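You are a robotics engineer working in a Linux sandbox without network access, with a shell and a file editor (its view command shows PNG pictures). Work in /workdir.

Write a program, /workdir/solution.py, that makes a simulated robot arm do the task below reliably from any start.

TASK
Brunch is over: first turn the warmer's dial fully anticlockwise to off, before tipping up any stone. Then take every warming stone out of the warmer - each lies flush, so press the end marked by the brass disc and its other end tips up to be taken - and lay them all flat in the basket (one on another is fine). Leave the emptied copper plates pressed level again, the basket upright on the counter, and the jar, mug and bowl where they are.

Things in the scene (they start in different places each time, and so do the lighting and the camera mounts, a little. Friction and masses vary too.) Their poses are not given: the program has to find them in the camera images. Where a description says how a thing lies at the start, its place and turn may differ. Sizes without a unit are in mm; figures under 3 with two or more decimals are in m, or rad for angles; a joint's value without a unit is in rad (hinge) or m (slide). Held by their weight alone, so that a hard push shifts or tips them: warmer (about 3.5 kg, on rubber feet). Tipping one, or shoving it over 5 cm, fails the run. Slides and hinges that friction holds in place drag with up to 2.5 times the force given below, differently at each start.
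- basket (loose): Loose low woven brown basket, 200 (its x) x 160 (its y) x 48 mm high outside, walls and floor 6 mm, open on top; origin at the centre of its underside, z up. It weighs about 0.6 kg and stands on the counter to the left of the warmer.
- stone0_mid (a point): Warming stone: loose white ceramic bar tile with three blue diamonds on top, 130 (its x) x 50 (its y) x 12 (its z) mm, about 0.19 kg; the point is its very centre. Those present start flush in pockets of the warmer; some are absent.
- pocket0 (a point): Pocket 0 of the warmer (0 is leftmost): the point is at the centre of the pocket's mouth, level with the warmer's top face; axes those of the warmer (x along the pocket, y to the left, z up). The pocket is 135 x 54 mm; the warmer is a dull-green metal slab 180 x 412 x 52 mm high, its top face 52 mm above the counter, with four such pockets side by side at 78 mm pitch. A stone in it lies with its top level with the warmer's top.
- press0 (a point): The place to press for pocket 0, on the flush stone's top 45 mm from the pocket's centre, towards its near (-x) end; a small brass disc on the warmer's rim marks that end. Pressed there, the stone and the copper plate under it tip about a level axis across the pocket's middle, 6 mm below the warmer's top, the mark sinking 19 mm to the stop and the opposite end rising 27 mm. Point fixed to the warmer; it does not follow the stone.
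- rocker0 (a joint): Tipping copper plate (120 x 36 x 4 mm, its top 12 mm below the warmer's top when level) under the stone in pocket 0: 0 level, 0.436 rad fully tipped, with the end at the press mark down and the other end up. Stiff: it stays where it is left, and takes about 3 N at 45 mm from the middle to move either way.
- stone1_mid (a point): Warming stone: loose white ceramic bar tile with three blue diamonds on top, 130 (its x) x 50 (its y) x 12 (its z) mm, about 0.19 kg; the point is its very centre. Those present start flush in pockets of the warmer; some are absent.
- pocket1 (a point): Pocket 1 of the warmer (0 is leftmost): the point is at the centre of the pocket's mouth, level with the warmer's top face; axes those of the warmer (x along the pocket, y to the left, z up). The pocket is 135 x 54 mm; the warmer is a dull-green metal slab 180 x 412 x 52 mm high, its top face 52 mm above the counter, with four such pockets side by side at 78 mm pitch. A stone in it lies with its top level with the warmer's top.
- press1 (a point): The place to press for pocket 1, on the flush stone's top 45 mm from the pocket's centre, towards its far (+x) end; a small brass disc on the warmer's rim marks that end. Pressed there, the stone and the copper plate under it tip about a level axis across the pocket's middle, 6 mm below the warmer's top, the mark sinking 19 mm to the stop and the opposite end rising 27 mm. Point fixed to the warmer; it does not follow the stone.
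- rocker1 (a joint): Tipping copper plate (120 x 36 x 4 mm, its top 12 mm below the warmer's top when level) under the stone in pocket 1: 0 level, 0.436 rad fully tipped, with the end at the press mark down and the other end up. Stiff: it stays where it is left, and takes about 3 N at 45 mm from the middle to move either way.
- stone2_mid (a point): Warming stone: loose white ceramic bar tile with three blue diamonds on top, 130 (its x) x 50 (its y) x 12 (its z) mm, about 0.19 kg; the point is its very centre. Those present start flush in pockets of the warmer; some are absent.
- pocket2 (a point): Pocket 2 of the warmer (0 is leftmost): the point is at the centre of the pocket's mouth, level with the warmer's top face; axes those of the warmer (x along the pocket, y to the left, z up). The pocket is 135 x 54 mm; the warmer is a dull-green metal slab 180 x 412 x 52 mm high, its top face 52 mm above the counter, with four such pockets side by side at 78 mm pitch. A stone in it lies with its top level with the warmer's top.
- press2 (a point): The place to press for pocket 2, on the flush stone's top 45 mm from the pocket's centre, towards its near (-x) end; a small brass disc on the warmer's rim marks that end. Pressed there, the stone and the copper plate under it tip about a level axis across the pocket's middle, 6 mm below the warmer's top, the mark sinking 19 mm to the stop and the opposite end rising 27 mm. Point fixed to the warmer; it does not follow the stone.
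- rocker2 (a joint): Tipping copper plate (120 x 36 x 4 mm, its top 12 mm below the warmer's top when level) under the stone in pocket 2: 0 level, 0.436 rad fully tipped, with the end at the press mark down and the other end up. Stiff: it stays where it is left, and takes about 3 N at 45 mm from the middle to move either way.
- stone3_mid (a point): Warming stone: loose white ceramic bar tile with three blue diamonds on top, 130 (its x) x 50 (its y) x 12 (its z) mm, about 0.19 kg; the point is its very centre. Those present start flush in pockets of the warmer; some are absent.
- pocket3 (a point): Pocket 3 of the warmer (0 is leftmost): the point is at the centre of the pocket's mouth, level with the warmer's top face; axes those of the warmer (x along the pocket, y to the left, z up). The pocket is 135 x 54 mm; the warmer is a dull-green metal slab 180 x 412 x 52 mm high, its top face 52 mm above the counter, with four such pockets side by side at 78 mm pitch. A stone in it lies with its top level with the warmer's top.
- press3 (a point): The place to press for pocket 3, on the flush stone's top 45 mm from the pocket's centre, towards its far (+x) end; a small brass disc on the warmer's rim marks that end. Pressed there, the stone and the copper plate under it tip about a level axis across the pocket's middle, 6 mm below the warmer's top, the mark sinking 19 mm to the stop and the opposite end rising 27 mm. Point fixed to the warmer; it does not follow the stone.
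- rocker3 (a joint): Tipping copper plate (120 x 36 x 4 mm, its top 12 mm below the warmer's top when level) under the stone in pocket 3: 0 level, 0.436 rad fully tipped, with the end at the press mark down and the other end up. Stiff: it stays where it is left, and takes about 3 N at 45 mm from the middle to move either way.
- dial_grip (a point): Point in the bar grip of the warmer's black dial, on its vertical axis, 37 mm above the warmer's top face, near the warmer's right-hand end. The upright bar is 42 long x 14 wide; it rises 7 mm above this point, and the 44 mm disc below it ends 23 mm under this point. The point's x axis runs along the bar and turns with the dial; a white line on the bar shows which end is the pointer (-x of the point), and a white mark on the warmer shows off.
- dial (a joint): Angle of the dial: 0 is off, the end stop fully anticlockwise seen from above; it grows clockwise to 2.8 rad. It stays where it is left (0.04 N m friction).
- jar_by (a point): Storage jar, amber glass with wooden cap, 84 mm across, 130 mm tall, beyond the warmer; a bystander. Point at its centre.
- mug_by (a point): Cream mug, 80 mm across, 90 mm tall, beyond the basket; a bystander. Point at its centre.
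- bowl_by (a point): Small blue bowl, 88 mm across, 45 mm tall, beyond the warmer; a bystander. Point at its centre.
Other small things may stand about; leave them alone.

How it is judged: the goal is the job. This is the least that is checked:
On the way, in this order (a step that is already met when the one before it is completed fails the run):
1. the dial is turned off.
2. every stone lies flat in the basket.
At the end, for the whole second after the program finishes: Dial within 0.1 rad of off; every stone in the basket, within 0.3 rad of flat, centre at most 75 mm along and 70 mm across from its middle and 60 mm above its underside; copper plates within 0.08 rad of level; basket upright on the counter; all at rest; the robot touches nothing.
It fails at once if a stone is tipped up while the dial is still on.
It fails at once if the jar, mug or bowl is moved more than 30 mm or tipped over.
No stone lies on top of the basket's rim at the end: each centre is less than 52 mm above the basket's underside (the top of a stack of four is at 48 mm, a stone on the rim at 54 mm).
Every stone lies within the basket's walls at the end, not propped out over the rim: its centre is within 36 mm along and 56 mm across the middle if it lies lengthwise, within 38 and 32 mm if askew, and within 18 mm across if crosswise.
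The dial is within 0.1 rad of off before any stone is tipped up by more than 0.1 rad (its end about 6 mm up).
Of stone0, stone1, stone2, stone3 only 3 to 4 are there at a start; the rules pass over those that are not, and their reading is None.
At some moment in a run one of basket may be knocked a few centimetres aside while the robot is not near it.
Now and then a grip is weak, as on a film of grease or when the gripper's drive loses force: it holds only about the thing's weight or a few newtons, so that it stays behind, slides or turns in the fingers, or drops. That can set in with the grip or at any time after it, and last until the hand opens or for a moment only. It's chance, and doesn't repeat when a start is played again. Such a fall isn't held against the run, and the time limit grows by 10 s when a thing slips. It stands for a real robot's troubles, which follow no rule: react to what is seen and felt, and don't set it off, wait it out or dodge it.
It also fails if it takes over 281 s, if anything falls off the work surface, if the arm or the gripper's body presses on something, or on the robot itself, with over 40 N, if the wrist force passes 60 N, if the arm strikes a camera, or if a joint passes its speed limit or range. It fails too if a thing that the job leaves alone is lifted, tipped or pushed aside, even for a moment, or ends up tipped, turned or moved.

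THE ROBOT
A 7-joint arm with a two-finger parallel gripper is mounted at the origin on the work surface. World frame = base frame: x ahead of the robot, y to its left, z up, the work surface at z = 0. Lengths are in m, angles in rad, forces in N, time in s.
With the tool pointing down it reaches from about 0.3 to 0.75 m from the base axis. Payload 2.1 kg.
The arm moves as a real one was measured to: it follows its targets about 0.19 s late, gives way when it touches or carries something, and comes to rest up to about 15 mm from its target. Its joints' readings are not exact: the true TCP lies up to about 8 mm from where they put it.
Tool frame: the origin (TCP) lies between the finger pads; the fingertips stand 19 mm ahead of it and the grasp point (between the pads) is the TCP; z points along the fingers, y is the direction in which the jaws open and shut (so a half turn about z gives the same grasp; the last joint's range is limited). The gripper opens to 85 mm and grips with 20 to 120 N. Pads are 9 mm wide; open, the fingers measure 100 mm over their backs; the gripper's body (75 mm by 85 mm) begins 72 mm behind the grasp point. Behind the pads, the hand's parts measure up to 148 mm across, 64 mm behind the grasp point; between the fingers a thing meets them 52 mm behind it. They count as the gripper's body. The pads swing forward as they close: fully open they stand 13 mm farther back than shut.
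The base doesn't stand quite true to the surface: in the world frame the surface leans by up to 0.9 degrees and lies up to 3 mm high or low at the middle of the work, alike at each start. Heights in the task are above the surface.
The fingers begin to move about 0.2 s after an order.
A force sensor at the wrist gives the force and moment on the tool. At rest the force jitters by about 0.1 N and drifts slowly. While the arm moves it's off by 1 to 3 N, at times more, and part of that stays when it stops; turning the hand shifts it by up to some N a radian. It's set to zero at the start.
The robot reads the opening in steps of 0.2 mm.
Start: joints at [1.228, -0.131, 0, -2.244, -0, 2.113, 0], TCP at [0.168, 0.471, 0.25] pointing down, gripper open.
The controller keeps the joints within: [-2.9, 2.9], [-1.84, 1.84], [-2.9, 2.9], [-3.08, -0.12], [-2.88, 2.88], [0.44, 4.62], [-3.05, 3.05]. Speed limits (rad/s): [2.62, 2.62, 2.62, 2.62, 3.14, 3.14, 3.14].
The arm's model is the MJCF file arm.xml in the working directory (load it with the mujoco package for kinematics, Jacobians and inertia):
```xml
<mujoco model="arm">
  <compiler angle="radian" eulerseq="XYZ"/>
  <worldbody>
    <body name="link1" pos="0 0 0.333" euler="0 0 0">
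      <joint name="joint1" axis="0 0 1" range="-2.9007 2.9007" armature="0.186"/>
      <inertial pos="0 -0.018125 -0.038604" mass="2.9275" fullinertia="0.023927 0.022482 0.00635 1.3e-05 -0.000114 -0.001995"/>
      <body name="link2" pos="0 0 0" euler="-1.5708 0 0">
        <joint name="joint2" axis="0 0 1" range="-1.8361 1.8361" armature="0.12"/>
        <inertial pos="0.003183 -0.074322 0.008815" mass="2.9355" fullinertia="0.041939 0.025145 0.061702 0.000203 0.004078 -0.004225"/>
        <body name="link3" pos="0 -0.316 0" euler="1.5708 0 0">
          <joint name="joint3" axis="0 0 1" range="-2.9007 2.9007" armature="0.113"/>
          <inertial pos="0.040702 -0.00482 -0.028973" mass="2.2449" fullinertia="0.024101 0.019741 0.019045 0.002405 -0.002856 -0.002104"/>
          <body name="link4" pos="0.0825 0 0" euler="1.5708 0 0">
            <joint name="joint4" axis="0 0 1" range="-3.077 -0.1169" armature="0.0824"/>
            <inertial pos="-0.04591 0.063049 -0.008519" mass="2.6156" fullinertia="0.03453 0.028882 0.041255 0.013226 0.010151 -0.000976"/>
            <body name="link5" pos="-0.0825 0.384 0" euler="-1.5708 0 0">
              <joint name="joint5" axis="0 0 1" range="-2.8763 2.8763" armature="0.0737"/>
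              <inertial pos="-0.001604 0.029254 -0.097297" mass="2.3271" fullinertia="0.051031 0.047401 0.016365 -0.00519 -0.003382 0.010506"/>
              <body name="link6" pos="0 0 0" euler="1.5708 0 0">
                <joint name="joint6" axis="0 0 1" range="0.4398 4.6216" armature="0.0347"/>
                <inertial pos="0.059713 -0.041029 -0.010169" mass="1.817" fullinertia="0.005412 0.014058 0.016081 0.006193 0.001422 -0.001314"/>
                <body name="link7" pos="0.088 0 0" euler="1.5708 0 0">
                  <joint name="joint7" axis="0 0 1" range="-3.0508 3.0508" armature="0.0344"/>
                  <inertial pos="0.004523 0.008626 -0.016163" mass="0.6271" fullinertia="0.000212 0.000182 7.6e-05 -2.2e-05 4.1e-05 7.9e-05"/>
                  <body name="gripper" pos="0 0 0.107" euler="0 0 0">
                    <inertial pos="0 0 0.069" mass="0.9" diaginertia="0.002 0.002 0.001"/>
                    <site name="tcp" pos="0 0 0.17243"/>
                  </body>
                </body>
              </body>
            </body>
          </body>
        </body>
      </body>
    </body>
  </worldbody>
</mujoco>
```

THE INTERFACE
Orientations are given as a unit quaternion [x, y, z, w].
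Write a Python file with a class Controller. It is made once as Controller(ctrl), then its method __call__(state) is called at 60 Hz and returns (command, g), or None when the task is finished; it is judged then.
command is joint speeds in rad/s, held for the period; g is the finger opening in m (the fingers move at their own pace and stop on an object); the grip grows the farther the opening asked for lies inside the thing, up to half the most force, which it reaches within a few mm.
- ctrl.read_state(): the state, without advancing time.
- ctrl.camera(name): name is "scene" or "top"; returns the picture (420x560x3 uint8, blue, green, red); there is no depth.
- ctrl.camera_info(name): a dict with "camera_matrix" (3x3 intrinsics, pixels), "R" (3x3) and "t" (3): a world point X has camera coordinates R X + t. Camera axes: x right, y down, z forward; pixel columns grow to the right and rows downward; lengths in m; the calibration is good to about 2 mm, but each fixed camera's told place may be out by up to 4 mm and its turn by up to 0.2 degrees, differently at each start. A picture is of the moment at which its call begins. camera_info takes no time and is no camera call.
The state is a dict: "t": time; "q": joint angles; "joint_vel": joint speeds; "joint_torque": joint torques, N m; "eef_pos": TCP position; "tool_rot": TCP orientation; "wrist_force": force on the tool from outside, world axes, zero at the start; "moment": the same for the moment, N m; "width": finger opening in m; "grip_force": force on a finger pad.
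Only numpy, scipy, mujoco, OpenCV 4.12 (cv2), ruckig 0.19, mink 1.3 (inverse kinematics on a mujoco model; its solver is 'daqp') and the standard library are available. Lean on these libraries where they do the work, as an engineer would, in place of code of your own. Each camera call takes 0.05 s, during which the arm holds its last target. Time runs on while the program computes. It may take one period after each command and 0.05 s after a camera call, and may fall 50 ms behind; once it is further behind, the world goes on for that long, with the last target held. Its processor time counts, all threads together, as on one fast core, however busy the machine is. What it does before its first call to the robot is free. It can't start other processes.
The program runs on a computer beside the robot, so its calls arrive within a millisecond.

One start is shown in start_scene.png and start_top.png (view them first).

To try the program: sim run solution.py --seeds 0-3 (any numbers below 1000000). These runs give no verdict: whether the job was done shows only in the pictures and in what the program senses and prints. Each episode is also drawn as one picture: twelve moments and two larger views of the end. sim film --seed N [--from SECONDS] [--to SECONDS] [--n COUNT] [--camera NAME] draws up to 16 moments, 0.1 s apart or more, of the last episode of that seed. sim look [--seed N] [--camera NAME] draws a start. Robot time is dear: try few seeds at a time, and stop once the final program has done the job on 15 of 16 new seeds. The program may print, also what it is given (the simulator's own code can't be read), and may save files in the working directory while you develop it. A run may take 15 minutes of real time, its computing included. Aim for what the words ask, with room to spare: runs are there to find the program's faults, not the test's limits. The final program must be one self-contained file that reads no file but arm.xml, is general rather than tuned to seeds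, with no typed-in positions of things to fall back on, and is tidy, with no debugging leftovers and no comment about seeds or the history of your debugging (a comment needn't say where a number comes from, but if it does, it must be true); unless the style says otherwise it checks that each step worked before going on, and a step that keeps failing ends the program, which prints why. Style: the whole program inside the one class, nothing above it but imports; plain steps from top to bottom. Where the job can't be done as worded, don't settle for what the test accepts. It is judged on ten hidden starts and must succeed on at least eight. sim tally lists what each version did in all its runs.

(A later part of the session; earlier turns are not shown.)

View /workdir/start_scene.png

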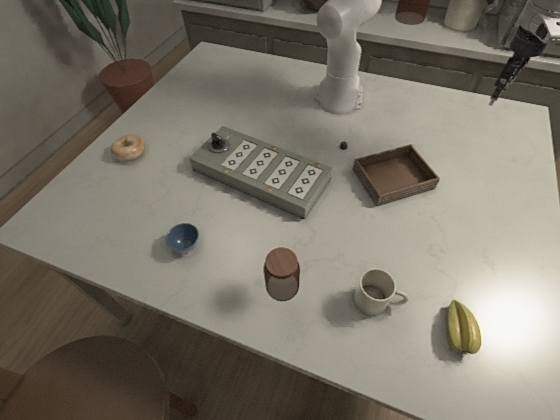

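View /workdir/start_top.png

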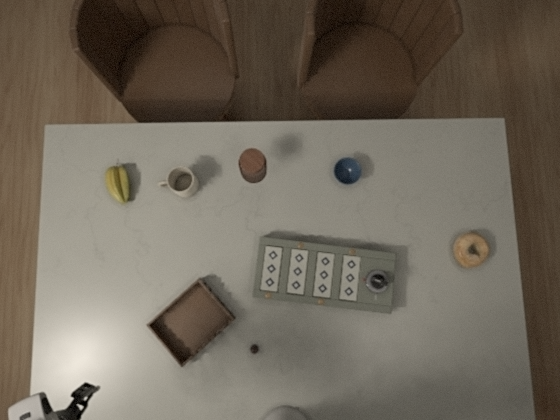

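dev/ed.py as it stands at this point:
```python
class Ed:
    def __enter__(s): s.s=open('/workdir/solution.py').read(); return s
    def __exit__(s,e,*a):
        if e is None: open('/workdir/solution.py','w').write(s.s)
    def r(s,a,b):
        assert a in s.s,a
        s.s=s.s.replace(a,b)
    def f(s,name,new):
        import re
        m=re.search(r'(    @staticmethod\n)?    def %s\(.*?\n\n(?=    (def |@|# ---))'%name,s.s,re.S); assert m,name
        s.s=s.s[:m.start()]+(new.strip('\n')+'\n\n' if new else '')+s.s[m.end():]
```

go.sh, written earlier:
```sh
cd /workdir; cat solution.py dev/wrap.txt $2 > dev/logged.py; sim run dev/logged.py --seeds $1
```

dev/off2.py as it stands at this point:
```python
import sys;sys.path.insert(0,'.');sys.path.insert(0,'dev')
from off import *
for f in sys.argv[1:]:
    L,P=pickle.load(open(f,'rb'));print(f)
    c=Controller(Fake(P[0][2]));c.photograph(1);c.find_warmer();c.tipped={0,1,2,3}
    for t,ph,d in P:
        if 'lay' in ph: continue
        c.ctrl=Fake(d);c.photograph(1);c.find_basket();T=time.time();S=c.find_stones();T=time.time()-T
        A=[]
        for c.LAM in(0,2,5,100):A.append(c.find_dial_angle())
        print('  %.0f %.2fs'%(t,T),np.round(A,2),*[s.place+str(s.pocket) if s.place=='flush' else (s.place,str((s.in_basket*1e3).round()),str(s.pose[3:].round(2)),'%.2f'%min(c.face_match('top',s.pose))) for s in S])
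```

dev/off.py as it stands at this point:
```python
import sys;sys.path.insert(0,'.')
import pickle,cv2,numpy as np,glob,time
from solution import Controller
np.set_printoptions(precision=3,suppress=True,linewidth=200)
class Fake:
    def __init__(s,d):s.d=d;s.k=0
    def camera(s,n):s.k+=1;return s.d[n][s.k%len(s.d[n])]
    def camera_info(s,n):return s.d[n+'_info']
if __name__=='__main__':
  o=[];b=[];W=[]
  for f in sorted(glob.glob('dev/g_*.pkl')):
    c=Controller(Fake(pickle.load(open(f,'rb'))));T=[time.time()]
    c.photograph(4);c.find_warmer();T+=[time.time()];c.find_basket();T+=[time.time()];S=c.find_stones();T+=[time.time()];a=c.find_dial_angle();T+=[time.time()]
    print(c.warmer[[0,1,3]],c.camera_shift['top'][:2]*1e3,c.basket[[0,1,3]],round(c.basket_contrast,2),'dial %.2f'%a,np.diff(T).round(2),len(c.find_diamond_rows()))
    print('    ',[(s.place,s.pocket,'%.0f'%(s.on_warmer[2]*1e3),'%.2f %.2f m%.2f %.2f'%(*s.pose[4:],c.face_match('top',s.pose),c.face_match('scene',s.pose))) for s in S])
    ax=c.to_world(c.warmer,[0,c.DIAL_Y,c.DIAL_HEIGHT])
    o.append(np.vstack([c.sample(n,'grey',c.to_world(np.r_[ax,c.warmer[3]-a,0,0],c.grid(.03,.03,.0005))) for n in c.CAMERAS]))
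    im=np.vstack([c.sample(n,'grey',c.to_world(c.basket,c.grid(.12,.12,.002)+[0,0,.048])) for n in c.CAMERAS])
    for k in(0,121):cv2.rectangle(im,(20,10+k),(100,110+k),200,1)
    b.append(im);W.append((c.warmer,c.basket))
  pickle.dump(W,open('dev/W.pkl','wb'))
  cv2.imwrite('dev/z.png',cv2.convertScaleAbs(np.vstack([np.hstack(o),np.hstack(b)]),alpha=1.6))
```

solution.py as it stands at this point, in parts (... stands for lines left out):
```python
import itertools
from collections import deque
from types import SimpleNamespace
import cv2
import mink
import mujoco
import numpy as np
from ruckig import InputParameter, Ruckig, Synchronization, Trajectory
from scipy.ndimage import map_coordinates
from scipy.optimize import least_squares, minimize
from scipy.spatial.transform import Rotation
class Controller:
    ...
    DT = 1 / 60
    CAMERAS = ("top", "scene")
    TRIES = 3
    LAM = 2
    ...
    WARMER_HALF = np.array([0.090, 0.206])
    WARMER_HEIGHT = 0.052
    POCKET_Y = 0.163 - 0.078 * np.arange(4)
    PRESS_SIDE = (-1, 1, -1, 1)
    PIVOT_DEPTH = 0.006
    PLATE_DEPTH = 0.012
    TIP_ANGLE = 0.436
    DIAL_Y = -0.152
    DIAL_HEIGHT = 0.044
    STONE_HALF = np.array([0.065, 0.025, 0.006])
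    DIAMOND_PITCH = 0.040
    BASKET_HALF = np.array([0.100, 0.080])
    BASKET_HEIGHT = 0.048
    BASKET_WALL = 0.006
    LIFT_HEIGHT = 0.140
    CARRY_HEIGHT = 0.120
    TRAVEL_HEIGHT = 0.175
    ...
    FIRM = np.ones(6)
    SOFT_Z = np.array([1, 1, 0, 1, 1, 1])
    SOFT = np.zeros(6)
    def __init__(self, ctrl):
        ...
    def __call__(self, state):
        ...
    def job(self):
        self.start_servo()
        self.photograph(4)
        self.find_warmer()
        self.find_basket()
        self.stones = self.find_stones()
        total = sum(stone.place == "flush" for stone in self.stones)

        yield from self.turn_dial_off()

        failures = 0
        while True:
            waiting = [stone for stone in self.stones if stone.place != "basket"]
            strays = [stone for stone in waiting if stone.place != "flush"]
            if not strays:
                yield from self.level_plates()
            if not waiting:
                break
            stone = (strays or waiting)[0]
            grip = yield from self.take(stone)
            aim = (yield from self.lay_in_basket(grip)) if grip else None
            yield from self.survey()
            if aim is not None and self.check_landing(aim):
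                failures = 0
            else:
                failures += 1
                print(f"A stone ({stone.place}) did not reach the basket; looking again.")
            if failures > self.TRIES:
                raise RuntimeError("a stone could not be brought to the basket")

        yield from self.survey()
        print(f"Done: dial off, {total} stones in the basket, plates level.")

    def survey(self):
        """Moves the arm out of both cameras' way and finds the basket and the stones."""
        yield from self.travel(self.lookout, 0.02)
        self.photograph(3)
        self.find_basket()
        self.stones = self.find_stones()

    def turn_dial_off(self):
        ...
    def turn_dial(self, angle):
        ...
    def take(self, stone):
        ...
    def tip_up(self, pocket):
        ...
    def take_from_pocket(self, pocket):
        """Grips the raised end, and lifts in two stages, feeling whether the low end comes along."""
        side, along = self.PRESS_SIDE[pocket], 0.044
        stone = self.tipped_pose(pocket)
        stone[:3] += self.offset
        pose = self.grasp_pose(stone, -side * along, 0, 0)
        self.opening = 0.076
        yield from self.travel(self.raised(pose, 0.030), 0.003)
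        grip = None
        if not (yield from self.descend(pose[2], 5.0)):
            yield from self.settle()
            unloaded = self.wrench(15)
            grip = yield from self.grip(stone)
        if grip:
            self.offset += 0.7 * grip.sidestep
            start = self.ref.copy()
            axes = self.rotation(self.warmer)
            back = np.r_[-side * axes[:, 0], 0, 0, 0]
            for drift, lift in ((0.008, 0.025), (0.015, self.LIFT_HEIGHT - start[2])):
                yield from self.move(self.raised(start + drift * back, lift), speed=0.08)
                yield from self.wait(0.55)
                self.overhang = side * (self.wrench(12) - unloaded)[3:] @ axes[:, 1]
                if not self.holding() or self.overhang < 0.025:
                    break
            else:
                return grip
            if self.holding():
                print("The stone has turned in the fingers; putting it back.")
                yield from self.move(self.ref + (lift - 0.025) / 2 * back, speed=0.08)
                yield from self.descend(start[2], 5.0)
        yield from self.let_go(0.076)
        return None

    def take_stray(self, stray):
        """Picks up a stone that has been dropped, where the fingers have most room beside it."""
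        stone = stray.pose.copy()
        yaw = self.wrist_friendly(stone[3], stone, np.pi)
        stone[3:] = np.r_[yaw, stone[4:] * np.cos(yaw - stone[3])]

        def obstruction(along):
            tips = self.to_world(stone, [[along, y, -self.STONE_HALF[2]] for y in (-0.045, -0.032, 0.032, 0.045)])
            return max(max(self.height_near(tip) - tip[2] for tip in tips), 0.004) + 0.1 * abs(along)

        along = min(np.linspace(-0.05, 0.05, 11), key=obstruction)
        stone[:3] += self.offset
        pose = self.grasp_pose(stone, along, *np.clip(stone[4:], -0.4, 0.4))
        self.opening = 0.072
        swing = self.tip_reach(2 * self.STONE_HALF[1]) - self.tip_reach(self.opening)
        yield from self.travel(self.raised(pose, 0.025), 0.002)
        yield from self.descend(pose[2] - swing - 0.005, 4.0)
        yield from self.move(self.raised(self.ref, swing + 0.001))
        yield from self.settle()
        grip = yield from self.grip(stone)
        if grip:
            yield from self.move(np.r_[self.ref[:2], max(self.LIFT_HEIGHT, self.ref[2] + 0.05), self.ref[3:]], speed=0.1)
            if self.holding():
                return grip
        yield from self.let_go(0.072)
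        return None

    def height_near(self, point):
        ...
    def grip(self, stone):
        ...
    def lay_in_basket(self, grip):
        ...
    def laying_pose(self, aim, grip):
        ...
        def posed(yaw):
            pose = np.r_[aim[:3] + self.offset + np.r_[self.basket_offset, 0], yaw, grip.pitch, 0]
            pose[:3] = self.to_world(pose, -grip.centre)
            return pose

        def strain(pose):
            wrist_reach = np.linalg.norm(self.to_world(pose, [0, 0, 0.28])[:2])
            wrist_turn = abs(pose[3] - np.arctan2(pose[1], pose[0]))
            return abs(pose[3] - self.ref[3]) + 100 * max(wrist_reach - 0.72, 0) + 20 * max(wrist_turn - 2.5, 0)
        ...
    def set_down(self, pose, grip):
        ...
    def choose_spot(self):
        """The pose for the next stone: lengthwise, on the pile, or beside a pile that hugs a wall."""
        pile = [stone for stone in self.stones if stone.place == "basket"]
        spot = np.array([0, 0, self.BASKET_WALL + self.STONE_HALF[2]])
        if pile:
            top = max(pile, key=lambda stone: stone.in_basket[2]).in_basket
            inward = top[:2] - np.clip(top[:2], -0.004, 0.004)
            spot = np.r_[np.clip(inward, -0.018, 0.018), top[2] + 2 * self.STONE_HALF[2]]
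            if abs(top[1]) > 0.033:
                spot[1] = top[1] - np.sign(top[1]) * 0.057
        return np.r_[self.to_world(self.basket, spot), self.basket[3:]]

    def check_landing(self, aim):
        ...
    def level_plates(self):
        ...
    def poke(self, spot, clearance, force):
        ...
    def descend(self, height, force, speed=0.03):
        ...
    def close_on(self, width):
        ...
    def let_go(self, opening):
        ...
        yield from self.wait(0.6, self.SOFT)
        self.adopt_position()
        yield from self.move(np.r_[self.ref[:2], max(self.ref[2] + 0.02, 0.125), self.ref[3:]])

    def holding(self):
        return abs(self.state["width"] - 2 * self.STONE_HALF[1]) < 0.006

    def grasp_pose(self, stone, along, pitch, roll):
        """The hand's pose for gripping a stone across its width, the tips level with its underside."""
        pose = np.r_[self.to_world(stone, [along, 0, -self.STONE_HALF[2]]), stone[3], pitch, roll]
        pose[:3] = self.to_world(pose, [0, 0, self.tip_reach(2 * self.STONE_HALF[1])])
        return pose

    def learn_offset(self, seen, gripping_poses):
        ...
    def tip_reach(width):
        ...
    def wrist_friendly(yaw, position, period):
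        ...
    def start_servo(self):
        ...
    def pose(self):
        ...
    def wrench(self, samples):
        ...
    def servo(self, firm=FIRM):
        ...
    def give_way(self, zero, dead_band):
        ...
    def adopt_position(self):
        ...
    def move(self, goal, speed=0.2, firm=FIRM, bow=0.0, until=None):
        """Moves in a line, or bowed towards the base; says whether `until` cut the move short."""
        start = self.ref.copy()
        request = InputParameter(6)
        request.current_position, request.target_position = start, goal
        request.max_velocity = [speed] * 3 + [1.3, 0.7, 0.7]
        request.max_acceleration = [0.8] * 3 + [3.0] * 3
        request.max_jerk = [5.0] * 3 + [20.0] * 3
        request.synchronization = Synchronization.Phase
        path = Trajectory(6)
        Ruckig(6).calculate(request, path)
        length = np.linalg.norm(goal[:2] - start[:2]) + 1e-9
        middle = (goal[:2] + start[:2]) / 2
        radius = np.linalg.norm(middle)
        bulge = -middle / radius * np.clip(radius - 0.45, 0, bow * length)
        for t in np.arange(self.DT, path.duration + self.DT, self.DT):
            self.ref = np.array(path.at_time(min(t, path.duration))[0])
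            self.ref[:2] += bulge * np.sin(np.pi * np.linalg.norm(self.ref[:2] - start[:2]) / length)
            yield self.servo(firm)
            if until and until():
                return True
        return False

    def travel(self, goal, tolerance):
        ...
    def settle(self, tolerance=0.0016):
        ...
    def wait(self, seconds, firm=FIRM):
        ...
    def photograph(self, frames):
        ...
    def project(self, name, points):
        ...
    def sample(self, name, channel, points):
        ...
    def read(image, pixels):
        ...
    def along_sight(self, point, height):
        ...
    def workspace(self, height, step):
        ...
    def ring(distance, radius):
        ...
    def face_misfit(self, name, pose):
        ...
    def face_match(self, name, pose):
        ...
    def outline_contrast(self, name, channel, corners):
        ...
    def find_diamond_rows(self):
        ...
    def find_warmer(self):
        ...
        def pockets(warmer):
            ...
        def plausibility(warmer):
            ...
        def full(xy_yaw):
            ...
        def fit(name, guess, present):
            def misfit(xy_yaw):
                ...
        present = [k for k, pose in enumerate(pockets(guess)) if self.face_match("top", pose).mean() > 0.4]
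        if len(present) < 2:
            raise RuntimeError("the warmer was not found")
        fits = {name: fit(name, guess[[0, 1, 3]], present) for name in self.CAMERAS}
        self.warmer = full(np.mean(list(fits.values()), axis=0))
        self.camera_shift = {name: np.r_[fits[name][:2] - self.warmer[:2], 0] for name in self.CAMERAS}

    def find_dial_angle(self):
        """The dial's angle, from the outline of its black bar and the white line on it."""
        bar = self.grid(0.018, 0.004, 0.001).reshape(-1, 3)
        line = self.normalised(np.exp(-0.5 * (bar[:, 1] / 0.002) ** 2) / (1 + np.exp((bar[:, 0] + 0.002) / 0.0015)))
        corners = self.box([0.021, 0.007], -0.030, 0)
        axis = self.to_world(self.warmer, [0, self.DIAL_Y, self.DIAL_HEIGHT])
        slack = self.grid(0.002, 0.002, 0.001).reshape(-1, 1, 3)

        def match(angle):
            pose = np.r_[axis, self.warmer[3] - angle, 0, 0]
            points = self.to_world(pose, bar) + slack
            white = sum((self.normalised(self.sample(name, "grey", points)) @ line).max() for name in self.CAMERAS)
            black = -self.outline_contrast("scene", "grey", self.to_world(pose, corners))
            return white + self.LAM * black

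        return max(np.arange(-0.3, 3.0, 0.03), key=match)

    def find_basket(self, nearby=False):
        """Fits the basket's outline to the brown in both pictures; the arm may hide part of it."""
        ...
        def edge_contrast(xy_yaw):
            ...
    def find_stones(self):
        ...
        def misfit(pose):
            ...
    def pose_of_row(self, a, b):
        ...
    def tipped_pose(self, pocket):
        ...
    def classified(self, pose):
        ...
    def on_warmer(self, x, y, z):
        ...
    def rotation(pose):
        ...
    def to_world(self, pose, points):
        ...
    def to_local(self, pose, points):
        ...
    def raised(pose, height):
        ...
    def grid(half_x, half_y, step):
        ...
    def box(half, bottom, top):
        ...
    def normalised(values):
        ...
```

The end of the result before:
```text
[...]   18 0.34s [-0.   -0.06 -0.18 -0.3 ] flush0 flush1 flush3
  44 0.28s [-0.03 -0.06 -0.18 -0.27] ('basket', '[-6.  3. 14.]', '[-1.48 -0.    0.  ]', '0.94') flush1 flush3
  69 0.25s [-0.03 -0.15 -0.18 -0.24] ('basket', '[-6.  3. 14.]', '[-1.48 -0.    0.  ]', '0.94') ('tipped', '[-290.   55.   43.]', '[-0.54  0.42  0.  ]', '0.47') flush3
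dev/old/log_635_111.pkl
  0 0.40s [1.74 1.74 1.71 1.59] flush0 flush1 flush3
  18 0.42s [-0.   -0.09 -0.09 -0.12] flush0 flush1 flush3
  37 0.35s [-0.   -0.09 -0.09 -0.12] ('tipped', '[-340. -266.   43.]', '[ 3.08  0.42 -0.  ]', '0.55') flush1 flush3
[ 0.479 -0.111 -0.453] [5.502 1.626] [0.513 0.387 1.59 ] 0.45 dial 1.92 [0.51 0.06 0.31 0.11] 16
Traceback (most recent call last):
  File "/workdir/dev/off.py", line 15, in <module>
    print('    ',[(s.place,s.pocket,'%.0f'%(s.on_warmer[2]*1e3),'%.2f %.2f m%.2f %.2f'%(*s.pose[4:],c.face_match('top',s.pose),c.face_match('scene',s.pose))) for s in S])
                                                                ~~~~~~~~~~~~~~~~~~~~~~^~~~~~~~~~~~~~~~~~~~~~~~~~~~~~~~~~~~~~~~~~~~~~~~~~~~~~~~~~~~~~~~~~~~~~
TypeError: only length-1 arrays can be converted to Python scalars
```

```bash
cd /workdir; cat > dev/d.py <<'E'
import sys;sys.path.insert(0,'.');sys.path.insert(0,'dev')
from off import *
o=[]
for f in sys.argv[1:]:
    L,P=pickle.load(open(f,'rb'))
    c=Controller(Fake(P[0][2]));c.photograph(1);c.find_warmer()
    l=[l for l in L if l[1].endswith('turn_dial')];print(f,'hand-warmer yaw start, end',l[0][3][3]-c.warmer[3],l[-1][3][3]-c.warmer[3],'w',l[-1][5])
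    c.ctrl=Fake(P[1][2]);c.photograph(1)
    ax=c.to_world(c.warmer,[0,c.DIAL_Y,c.DIAL_HEIGHT])
    im=np.vstack([np.exp(c.sample(n,'grey',c.to_world(np.r_[ax,c.warmer[3],0,0],c.grid(.04,.04,.0002)))) for n in c.CAMERAS])
    for k in(0,401):cv2.rectangle(im,(165,95+k),(235,305+k),150,1)
    o.append(im)
cv2.imwrite('dev/z.png',cv2.convertScaleAbs(np.hstack(o),alpha=1.5))
E
python dev/d.py dev/old/log*
```

View /workdir/dev/z.png

```text
dev/old/log_472_174.pkl hand-warmer yaw start, end -1.917114762044452 0.08370741391045627 w 0.011523
dev/old/log_479_068.pkl hand-warmer yaw start, end -2.0987934608676686 0.08421074924178874 w 0.011523
dev/old/log_557_149.pkl hand-warmer yaw start, end -1.9199486509996297 0.055510700587965145 w 0.011523
dev/old/log_635_111.pkl hand-warmer yaw start, end -1.7997590859755404 0.040183759526973256 w 0.011523
```

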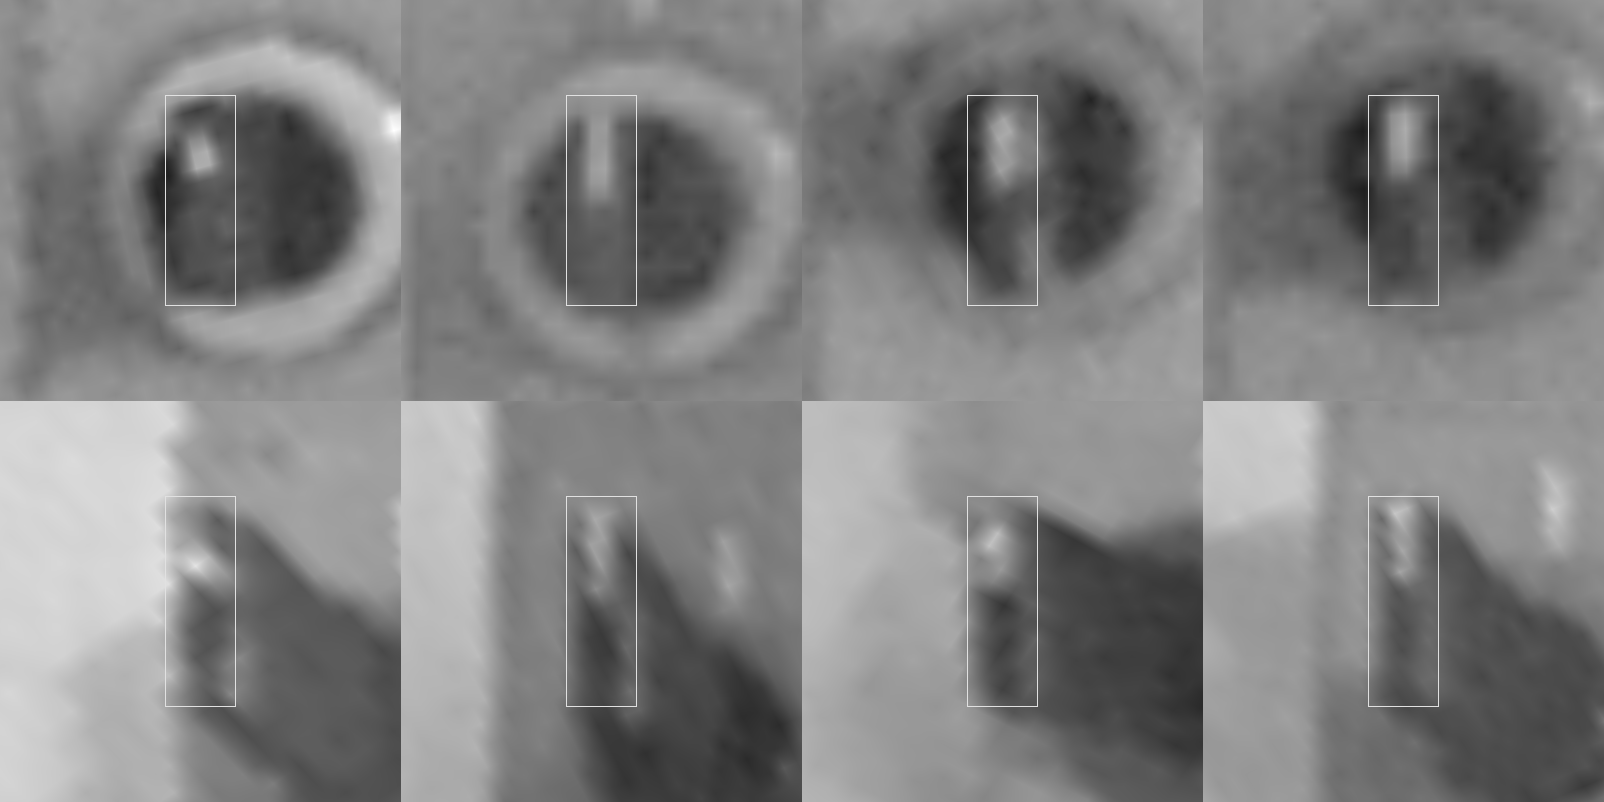

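```bash
cd /workdir/dev; python - <<'E'
from ed import Ed
with Ed() as e:
    e.r('    LAM = 2\n','')
    e.f('find_dial_angle','''
    def find_dial_angle(self):
        """The dial's angle, from the white line on its black bar."""
        bar = self.grid(0.018, 0.004, 0.001).reshape(-1, 3)
        line = self.normalised(np.exp(-0.5 * (bar[:, 1] / 0.002) ** 2) / (1 + np.exp((bar[:, 0] + 0.002) / 0.0015)))
        axis = self.to_world(self.warmer, [0, self.DIAL_Y, self.DIAL_HEIGHT])
        slack = self.grid(0.001, 0.001, 0.001).reshape(-1, 1, 3)

        def match(angle):
            points = self.to_world(np.r_[axis, self.warmer[3] - angle, 0, 0], bar) + slack
            return sum((self.normalised(self.sample(name, "grey", points)) @ line).max() for name in self.CAMERAS)

        return max(np.arange(-0.15, 2.95, 0.03), key=match)
''')
    e.r('''                yield from self.move(self.raised(start + drift * back, lift), speed=0.08)
                yield from self.wait(0.55)
                self.overhang = side * (self.wrench(12) - unloaded)[3:] @ axes[:, 1]
                if not self.holding() or self.overhang < 0.025:
                    break
''','''                if (yield from self.move(self.raised(start + drift * back, lift), 0.08, until=self.grip_failing)):
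                    break
                yield from self.wait(0.55)
                self.overhang = side * (self.wrench(12) - unloaded)[3:] @ axes[:, 1]
                if self.grip_failing() or self.overhang < 0.025:
                    break
''')
    e.r('''                print("The stone has turned in the fingers; putting it back.")
                yield from self.move(self.ref + (lift - 0.025) / 2 * back, speed=0.08)
''','''                print("The stone is slipping in the fingers; putting it back.")
                yield from self.move(self.ref + max(self.ref[2] - start[2] - 0.025, 0) / 2 * back, 0.08)
''')
    e.r('''            yield from self.move(np.r_[self.ref[:2], max(self.LIFT_HEIGHT, self.ref[2] + 0.05), self.ref[3:]], speed=0.1)
            if self.holding():
                return grip
''','''            start = self.ref.copy()
            lift = max(self.LIFT_HEIGHT - start[2], 0.05)
            if not (yield from self.move(self.raised(start, lift), 0.1, until=self.grip_failing)):
                return grip
            if self.holding():
                yield from self.descend(start[2], 5.0)
''')
    e.r('''    def grasp_pose(''','''    def grip_failing(self):
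        return not self.holding() or self.state["grip_force"] < 40

    def grasp_pose(''')
    e.r('''            pose = np.r_[aim[:3] + self.offset + np.r_[self.basket_offset, 0], yaw, grip.pitch, 0]
            pose[:3] = self.to_world(pose, -grip.centre)
            return pose
''','''            pose = np.r_[aim[:3] + self.offset + np.r_[self.basket_offset, 0], yaw, grip.pitch, 0]
            pose[:3] = self.to_world(pose, -grip.centre)
            if self.rotation(pose)[0, 2] > 0.3:     # don't lean far out over the things beyond the basket
                tips = self.to_world(pose, [0, 0, -self.tip_reach(2 * self.STONE_HALF[1])])
                pose[4] *= 0.7
                pose[:3] += tips - self.to_world(pose, [0, 0, -self.tip_reach(2 * self.STONE_HALF[1])])
            return pose
''')
    e.r('''        pile = [stone for stone in self.stones if stone.place == "basket"]
        spot''','        spot')
    e.r('''        if pile:
            top = max(pile, key=lambda stone: stone.in_basket[2]).in_basket
''','''        if self.pile:
            top = max(self.pile, key=lambda centre: centre[2])
''')
    e.r('''        self.stones = self.find_stones()

    def turn_dial_off''','''        self.stones = self.find_stones()
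        self.pile = [stone.in_basket for stone in self.stones if stone.place == "basket"] or self.pile

    def turn_dial_off''')
E
sed -i "s/c.face_match('top',s.pose),c.face_match('scene',s.pose)/c.face_match('top',s.pose).min(),c.face_match('scene',s.pose).min()/" off.py
sed -i "s/for c.LAM in(0,2,5,100):A/A/" off2.py
cd ..; export OMP_NUM_THREADS=1;  python dev/off.py | cut -c1-210 | sed 's/flush/f/g'; python dev/off2.py dev/old/log* | cut -c1-24 | tr '\n' ' '
sed -i "s/s._f=(u.choice.*/s._f=(u.uniform(4.3,6.3),u.choice([.4,99,99]),u.choice([.0501,.0503,.0506])) if s._n%2 and s._n<6 else None/" dev/fault.txt; rm dev/log_*;  sh dev/go.sh 9-11 dev/fault.txt
```

```text
[ 0.479 -0.111 -0.453] [5.502 1.626] [0.513 0.387 1.59 ] 0.45 dial 1.89 [0.5  0.06 0.31 0.04] 16
     [('f', 0, '-6', '0.01 -0.00 m0.93 0.96'), ('f', 1, '-6', '-0.00 0.00 m0.95 0.96'), ('f', 2, '-6', '0.01 -0.00 m0.96 0.96'), ('f', 3, '-6', '0.01 -0.00 m0.97 0.95')]
[ 0.603 -0.153  0.267] [-2.993  2.28 ] [0.525 0.401 1.536] 0.55 dial 2.49 [0.53 0.06 0.28 0.04] 16
     [('f', 0, '-5', '-0.00 -0.00 m0.97 0.97'), ('f', 1, '-6', '0.00 -0.00 m0.97 0.97'), ('f', 2, '-6', '-0.00 0.00 m0.97 0.98'), ('f', 3, '-7', '-0.00 0.00 m0.97 0.96')]
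[ 0.533 -0.203 -0.553] [ 1.95  -2.331] [0.344 0.395 0.078] 0.5 dial 1.98 [0.51 0.05 0.3  0.04] 18
     [('f', 0, '-5', '-0.00 -0.00 m0.96 0.95'), ('f', 1, '-6', '-0.00 0.00 m0.96 0.96'), ('f', 2, '-6', '-0.00 0.00 m0.96 0.96'), ('f', 3, '-7', '0.00 -0.00 m0.96 0.94')]
[ 0.512 -0.23   0.035] [-0.16 -1.47] [0.379 0.464 1.785] 0.49 dial 2.25 [0.56 0.05 0.32 0.04] 24
     [('f', 0, '-6', '-0.00 0.00 m0.96 0.94'), ('f', 2, '-6', '-0.00 -0.00 m0.97 0.95'), ('f', 3, '-6', '0.00 0.00 m0.97 0.95')]
[ 0.572 -0.04  -0.171] [ 0.157 -0.162] [0.45  0.336 2.727] 0.45 dial 2.55 [0.54 0.06 0.33 0.04] 18
     [('f', 0, '-5', '0.00 -0.00 m0.92 0.95'), ('f', 1, '-6', '0.00 -0.00 m0.96 0.96'), ('f', 2, '-6', '0.00 -0.00 m0.96 0.97'), ('f', 3, '-6', '-0.00 0.00 m0.96 0.95')]
[ 0.557 -0.15  -0.559] [-0.708  1.166] [0.571 0.227 1.678] 0.54 dial 1.95 [0.41 0.06 0.26 0.04] 14
     [('f', 0, '-6', '-0.00 0.00 m0.88 0.92'), ('f', 1, '-6', '0.01 -0.00 m0.97 0.96'), ('f', 3, '-6', '0.01 -0.00 m0.97 0.95')]
[ 0.635 -0.112 -0.032] [ 0.683 -1.098] [0.336 0.292 1.845] 0.39 dial 1.74 [0.51 0.06 0.4  0.04] 26
     [('f', 0, '-6', '-0.00 0.00 m0.98 0.98'), ('f', 1, '-6', '0.01 0.00 m0.97 0.97'), ('f', 3, '-6', '-0.00 -0.00 m0.96 0.97')]
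[ 0.473 -0.174 -0.238] [-1.765 -0.775] [0.487 0.263 2.618] 0.44 dial 1.92 [0.41 0.06 0.23 0.04] 12
     [('f', 1, '-6', '-0.00 0.00 m0.97 0.94'), ('f', 2, '-6', '0.00 0.01 m0.97 0.96'), ('f', 3, '-6', '0.00 -0.01 m0.97 0.92')]
[ 0.479 -0.069  0.007] [-1.384 -0.672] [0.358 0.361 2.085] 0.39 dial 2.19 [0.6  0.05 0.48 0.04] 36
     [('f', 0, '-6', '0.00 -0.00 m0.95 0.96'), ('f', 1, '-6', '-0.00 0.00 m0.97 0.96'), ('f', 2, '-6', '0.01 -0.00 m0.97 0.96')]
[ 0.586 -0.192 -0.263] [ 2.995 -0.752] [0.515 0.406 2.163] 0.54 dial 1.68 [0.47 0.06 0.31 0.04] 16
     [('f', 0, '-5', '-0.00 0.00 m0.96 0.97'), ('f', 1, '-6', '-0.00 0.00 m0.97 0.96'), ('f', 2, '-6', '0.00 -0.00 m0.97 0.95'), ('f', 3, '-7', '-0.00 0.00 m0.97 0.95')]
[ 0.537 -0.114 -0.371] [-0.805 -1.657] [0.383 0.433 0.346] 0.37 dial 1.71 [0.38 0.06 0.25 0.04] 12
     [('f', 0, '-6', '-0.00 -0.00 m0.96 0.97'), ('f', 1, '-6', '-0.00 -0.00 m0.96 0.97'), ('f', 2, '-6', '-0.00 -0.00 m0.96 0.96')]
[ 0.503 -0.073 -0.408] [-0.91   0.686] [0.382 0.403 0.774] 0.56 dial 1.71 [0.39 0.06 0.28 0.04] 14
     [('f', 0, '-6', '0.00 -0.00 m0.96 0.96'), ('f', 2, '-6', '-0.00 0.00 m0.97 0.94'), ('f', 3, '-6', '-0.00 -0.00 m0.97 0.96')]
[ 0.578 -0.063 -0.026] [-1.369  0.428] [0.575 0.324 1.463] 0.56 dial 2.37 [0.54 0.05 0.32 0.04] 22
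     [('f', 0, '-6', '-0.00 -0.00 m0.95 0.97'), ('f', 1, '-6', '0.00 0.01 m0.94 0.97'), ('f', 2, '-6', '0.00 -0.00 m0.94 0.97'), ('f', 3, '-6', '0.00 0.00 m0.97 0.97')]
[ 0.622 -0.023  0.073] [2.309 0.33 ] [0.416 0.309 0.163] 0.48 dial 1.56 [0.46 0.06 0.35 0.04] 20
     [('f', 1, '-6', '-0.00 0.00 m0.97 0.97'), ('f', 2, '-6', '0.00 -0.00 m0.97 0.96'), ('f', 3, '-6', '-0.00 0.00 m0.97 0.94')]
[ 0.618 -0.103  0.23 ] [-0.563  0.462] [0.518 0.462 0.727] 0.37 dial 1.74 [0.35 0.06 0.22 0.04] 12
     [('f', 0, '-6', '-0.00 -0.00 m0.96 0.97'), ('f', 1, '-6', '-0.00 -0.00 m0.95 0.98'), ('f', 3, '-6', '0.00 0.00 m0.96 0.97')]
[ 0.642 -0.145 -0.251] [-1.243  0.045] [0.393 0.271 1.657] 0.48 dial 1.95 [0.47 0.06 0.26 0.04] 14
     [('f', 0, '-6', '-0.00 -0.00 m0.97 0.97'), ('f', 1, '-6', '-0.00 0.00 m0.97 0.97'), ('f', 2, '-6', '0.00 -0.00 m0.97 0.96')]
dev/old/log_472_174.pkl   0 0.25s [1.92] flush1    18 0.31s [-0.15] flush   42 0.39s [-0.12] ('str   62 0.33s [-0.09] ('bas   95 0.25s [-0.12] ('bas   128 0.18s [-0.09] ('ba   140 0.19s [-0.15] ('ba dev/old/log_479_068.pkl   0 0.48s [2.19] flush0    18 0.54s [-0.03] flush   45 0.33s [-0.03] ('bas   77 0.28s [-0.03] ('bas   107 0.17s [-0.03] ('st   120 0.17s [-0.03] ('st   131 0.16s [-0.03] ('st dev/old/log_557_149.pkl   0 0.27s [1.95] flush0    18 0.33s [0.] flush0 f   44 0.27s [-0.03] ('bas   69 0.24s [-0.03] ('bas dev/old/log_635_111.pkl   0 0.38s [1.74] flush0    18 0.41s [0.] flush0 f   37 0.34s [0.] ('tipped seed 9: ran (152.35 s, 3.57 s of it while the program computed)
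  peaks (forces smoothed over 0.04 s; joint_speed as a share of its limit): {'wrist_N': 20.02, 'joint_speed': 0.53}
  printed:
    0.0 log 586_192 [ 0.586 -0.192 -0.263]
    0.0 basket {} [0.515 0.406 2.163] 0.54
    0.0 stones flush0 flush1 flush2 flush3 off [0. 0. 0.] [0. 0.]
    0.0 dial 1.68
    14.5 turn_dial True
    18.1 stones flush0 flush1 flush2 flush3 off [ 2.2 -7.2  0. ] [0. 0.]
    18.1 dial 0.06
    26.0 tip_up touch 1.0 bottom -17.0
    30.4 FAULT [ 5.225  0.4   50.3  ]
    32.3 overhang 0.083
    33.6 overhang 0.090
    The stone has slipped on the way.
    41.0 stones ('basket', '[-6. -8. 16.]', '[-1.153  0.002 -0.001]') flush1 flush2 flush3 off [-0.7 -5.6  1. ] [0. 0.]
    A stone (flush) did not reach the basket; looking again.
    49.3 level_plates touch 8.0 bottom -10.8
    55.0 tip_up touch 1.7 bottom -17.6
    62.5 overhang 0.059
    63.8 overhang 0.096
    63.8 basket {'nearby': True} [0.492 0.382 2.165] 0.55
    69.8 set_down descend True 29.4
    74.5 stones ('basket', '[-12.   1.  28.]', '[-0.987 -0.    -0.004]') flush2 flush3 off [ 1.1 -5.9  2.7] [0. 0.]
    82.8 level_plates touch 9.7 bottom -12.6
    89.0 tip_up touch -0.2 bottom -21.4
    93.4 FAULT [ 4.38  0.4  50.1 ]
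    95.3 overhang 0.104
    96.6 overhang 0.112
    The stone has slipped on the way.
    103.3 stones ('basket', '[-12.   1.  27.]', '[-0.992  0.001 -0.001]') flush3 off [ 1.4 -6.   2.6] [-0.4  7.8]
    A stone (flush) did not reach the basket; looking again.
    112.0 level_plates touch 7.5 bottom -12.6
    118.3 tip_up touch 0.2 bottom -20.2
    125.9 overhang 0.085
    127.2 overhang 0.069
    133.6 set_down descend True 29.1
    138.4 stones ('basket', '[-10.  -0.  40.]', '[-0.999  0.     0.001]') off [ 2.  -6.   2.8] [-0.4  7.8]
    147.0 level_plates touch 9.8 bottom -12.7
    150.4 stones ('basket', '[-10.  -0.  40.]', '[-0.998  0.001 -0.003]') off [ 2.  -6.   2.8] [-1.4  9. ]
    Done: dial off, 4 stones in the basket, plates level.
seed 10: ran (133.28 s, 3.08 s of it while the program computed)
  peaks (forces smoothed over 0.04 s; joint_speed as a share of its limit): {'wrist_N': 18.53, 'joint_speed': 0.6}
  printed:
    0.0 log 536_113 [ 0.537 -0.114 -0.371]
    0.0 basket {} [0.383 0.433 0.346] 0.37
    0.0 stones flush0 flush1 flush2 off [0. 0. 0.] [0. 0.]
    0.0 dial 1.71
    14.6 turn_dial True
    18.0 stones flush0 flush1 flush2 off [ 3.1 -5.1  0. ] [0. 0.]
    18.0 dial -0.03
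    26.0 tip_up touch 0.7 bottom -16.6
    30.6 FAULT [ 4.862  0.4   50.1  ]
    32.4 overhang 0.104
    33.7 overhang 0.109
    The stone has slipped on the way.
    40.2 stones flush1 flush2 off [-0.2 -2.8  0.7] [0. 0.]
    A stone (flush) did not reach the basket; looking again.
    48.1 level_plates touch 8.6 bottom -10.3
    53.6 tip_up touch 2.3 bottom -16.4
    61.0 overhang 0.093
    62.3 overhang 0.084
    62.3 basket {'nearby': True} [0.406 0.481 0.361] 0.35
    68.1 set_down descend True 42.8
    71.7 stones ('basket', '[ 6. -7. 27.]', '[-2.762  0.002 -0.005]') flush2 off [ 2.1 -3.7  3. ] [0. 0.]
    79.6 level_plates touch 9.2 bottom -12.4
    85.5 tip_up touch -0.3 bottom -20.6
    89.8 FAULT [ 5.824 99.    50.6  ]
    91.7 overhang 0.068
    93.0 overhang 0.063
    99.5 set_down descend True 28.7
    103.3 stones ('stray', '[-31. -24.  48.]', '[-2.82  -0.181 -0.005]') off [ 1.4 -3.2  2.6] [-5.4  3. ]
    A stone (flush) did not reach the basket; looking again.
    116.2 set_down descend True 32.6
    119.8 stones ('basket', '[-1. -1. 39.]', '[-2.746  0.    -0.002]') off [ 1.4 -3.2  2.6] [-5.4  3. ]
    128.2 level_plates touch 7.4 bottom -12.5
    131.3 stones ('basket', '[-1. -1. 39.]', '[0.408 0.01  0.002]') off [ 1.4 -3.2  2.6] [-3.6  2.9]
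    Done: dial off, 3 stones in the basket, plates level.
seed 11: ran (151.37 s, 3.76 s of it while the program computed)
  peaks (forces smoothed over 0.04 s; joint_speed as a share of its limit): {'wrist_N': 19.93, 'joint_speed': 0.65}
  printed:
    0.0 log 503_073 [ 0.503 -0.073 -0.408]
    0.0 basket {} [0.382 0.403 0.774] 0.56
    0.0 stones flush0 flush2 flush3 off [0. 0. 0.] [0. 0.]
    0.0 dial 1.71
    15.0 turn_dial True
    18.3 stones flush0 flush2 flush3 off [ 5.8 -2.1  0. ] [0. 0.]
    18.3 dial -0.03
    26.1 tip_up touch 1.3 bottom -17.6
    30.2 FAULT [ 5.051 99.    50.6  ]
    32.1 overhang 0.101
    33.4 overhang 0.047
    33.4 basket {'nearby': True} [0.369 0.434 0.773] 0.58
    The stone has slipped on the way.
    37.5 lay_in_basket descend True 50.7
    41.4 stones ('stray', '[-199. -147.    8.]', '[ 2.837 -0.001  0.005]') flush2 flush3 off [4.4 0.2 1.3] [0. 0.]
    A stone (flush) did not reach the basket; looking again.
    47.2 take_stray descend True 6.0
    54.8 stones ('stray', '[-205. -149.    7.]', '[-0.325  0.004  0.001]') flush2 flush3 off [4.4 0.2 1.3] [0. 0.]
    A stone (stray) did not reach the basket; looking again.
    60.5 take_stray descend True 6.1
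    63.1 FAULT [ 4.414 99.    50.6  ]
    70.2 set_down descend True 40.7
    73.9 stones ('basket', '[-8. -0. 14.]', '[ 0.693 -0.001 -0.001]') flush2 flush3 off [4.4 0.2 1.3] [0. 0.]
    81.9 level_plates touch 11.5 bottom -10.8
    88.9 tip_up touch 1.8 bottom -16.4
    95.9 overhang 0.097
    97.2 overhang 0.097
    103.5 set_down descend True 30.6
    107.2 stones ('basket', '[-6.  6. 25.]', '[ 0.758 -0.    -0.001]') flush3 off [2.1 2.3 3.1] [3.4 3.6]
    115.7 level_plates touch 8.5 bottom -12.9
    121.4 tip_up touch -0.4 bottom -20.7
    126.2 FAULT [ 5.229  0.4   50.1  ]
    128.0 overhang 0.110
    129.4 overhang 0.096
    134.8 set_down descend True 39.7
    138.4 stones ('basket', '[ 3. -7. 38.]', '[-2.411 -0.006  0.001]') off [2.7 2.1 2.7] [7.8 1.7]
    146.4 level_plates touch 9.8 bottom -12.3
    149.5 stones ('basket', '[ 3. -7. 38.]', '[-2.412 -0.005 -0.004]') off [2.7 2.1 2.7] [0.5 3. ]
    Done: dial off, 3 stones in the basket, plates level.
seed 9 drawn, picture: /workdir/pics/film_29_9.png
seed 10 drawn, picture: /workdir/pics/film_29_10.png
seed 11 drawn, picture: /workdir/pics/film_29_11.png
3 run
```

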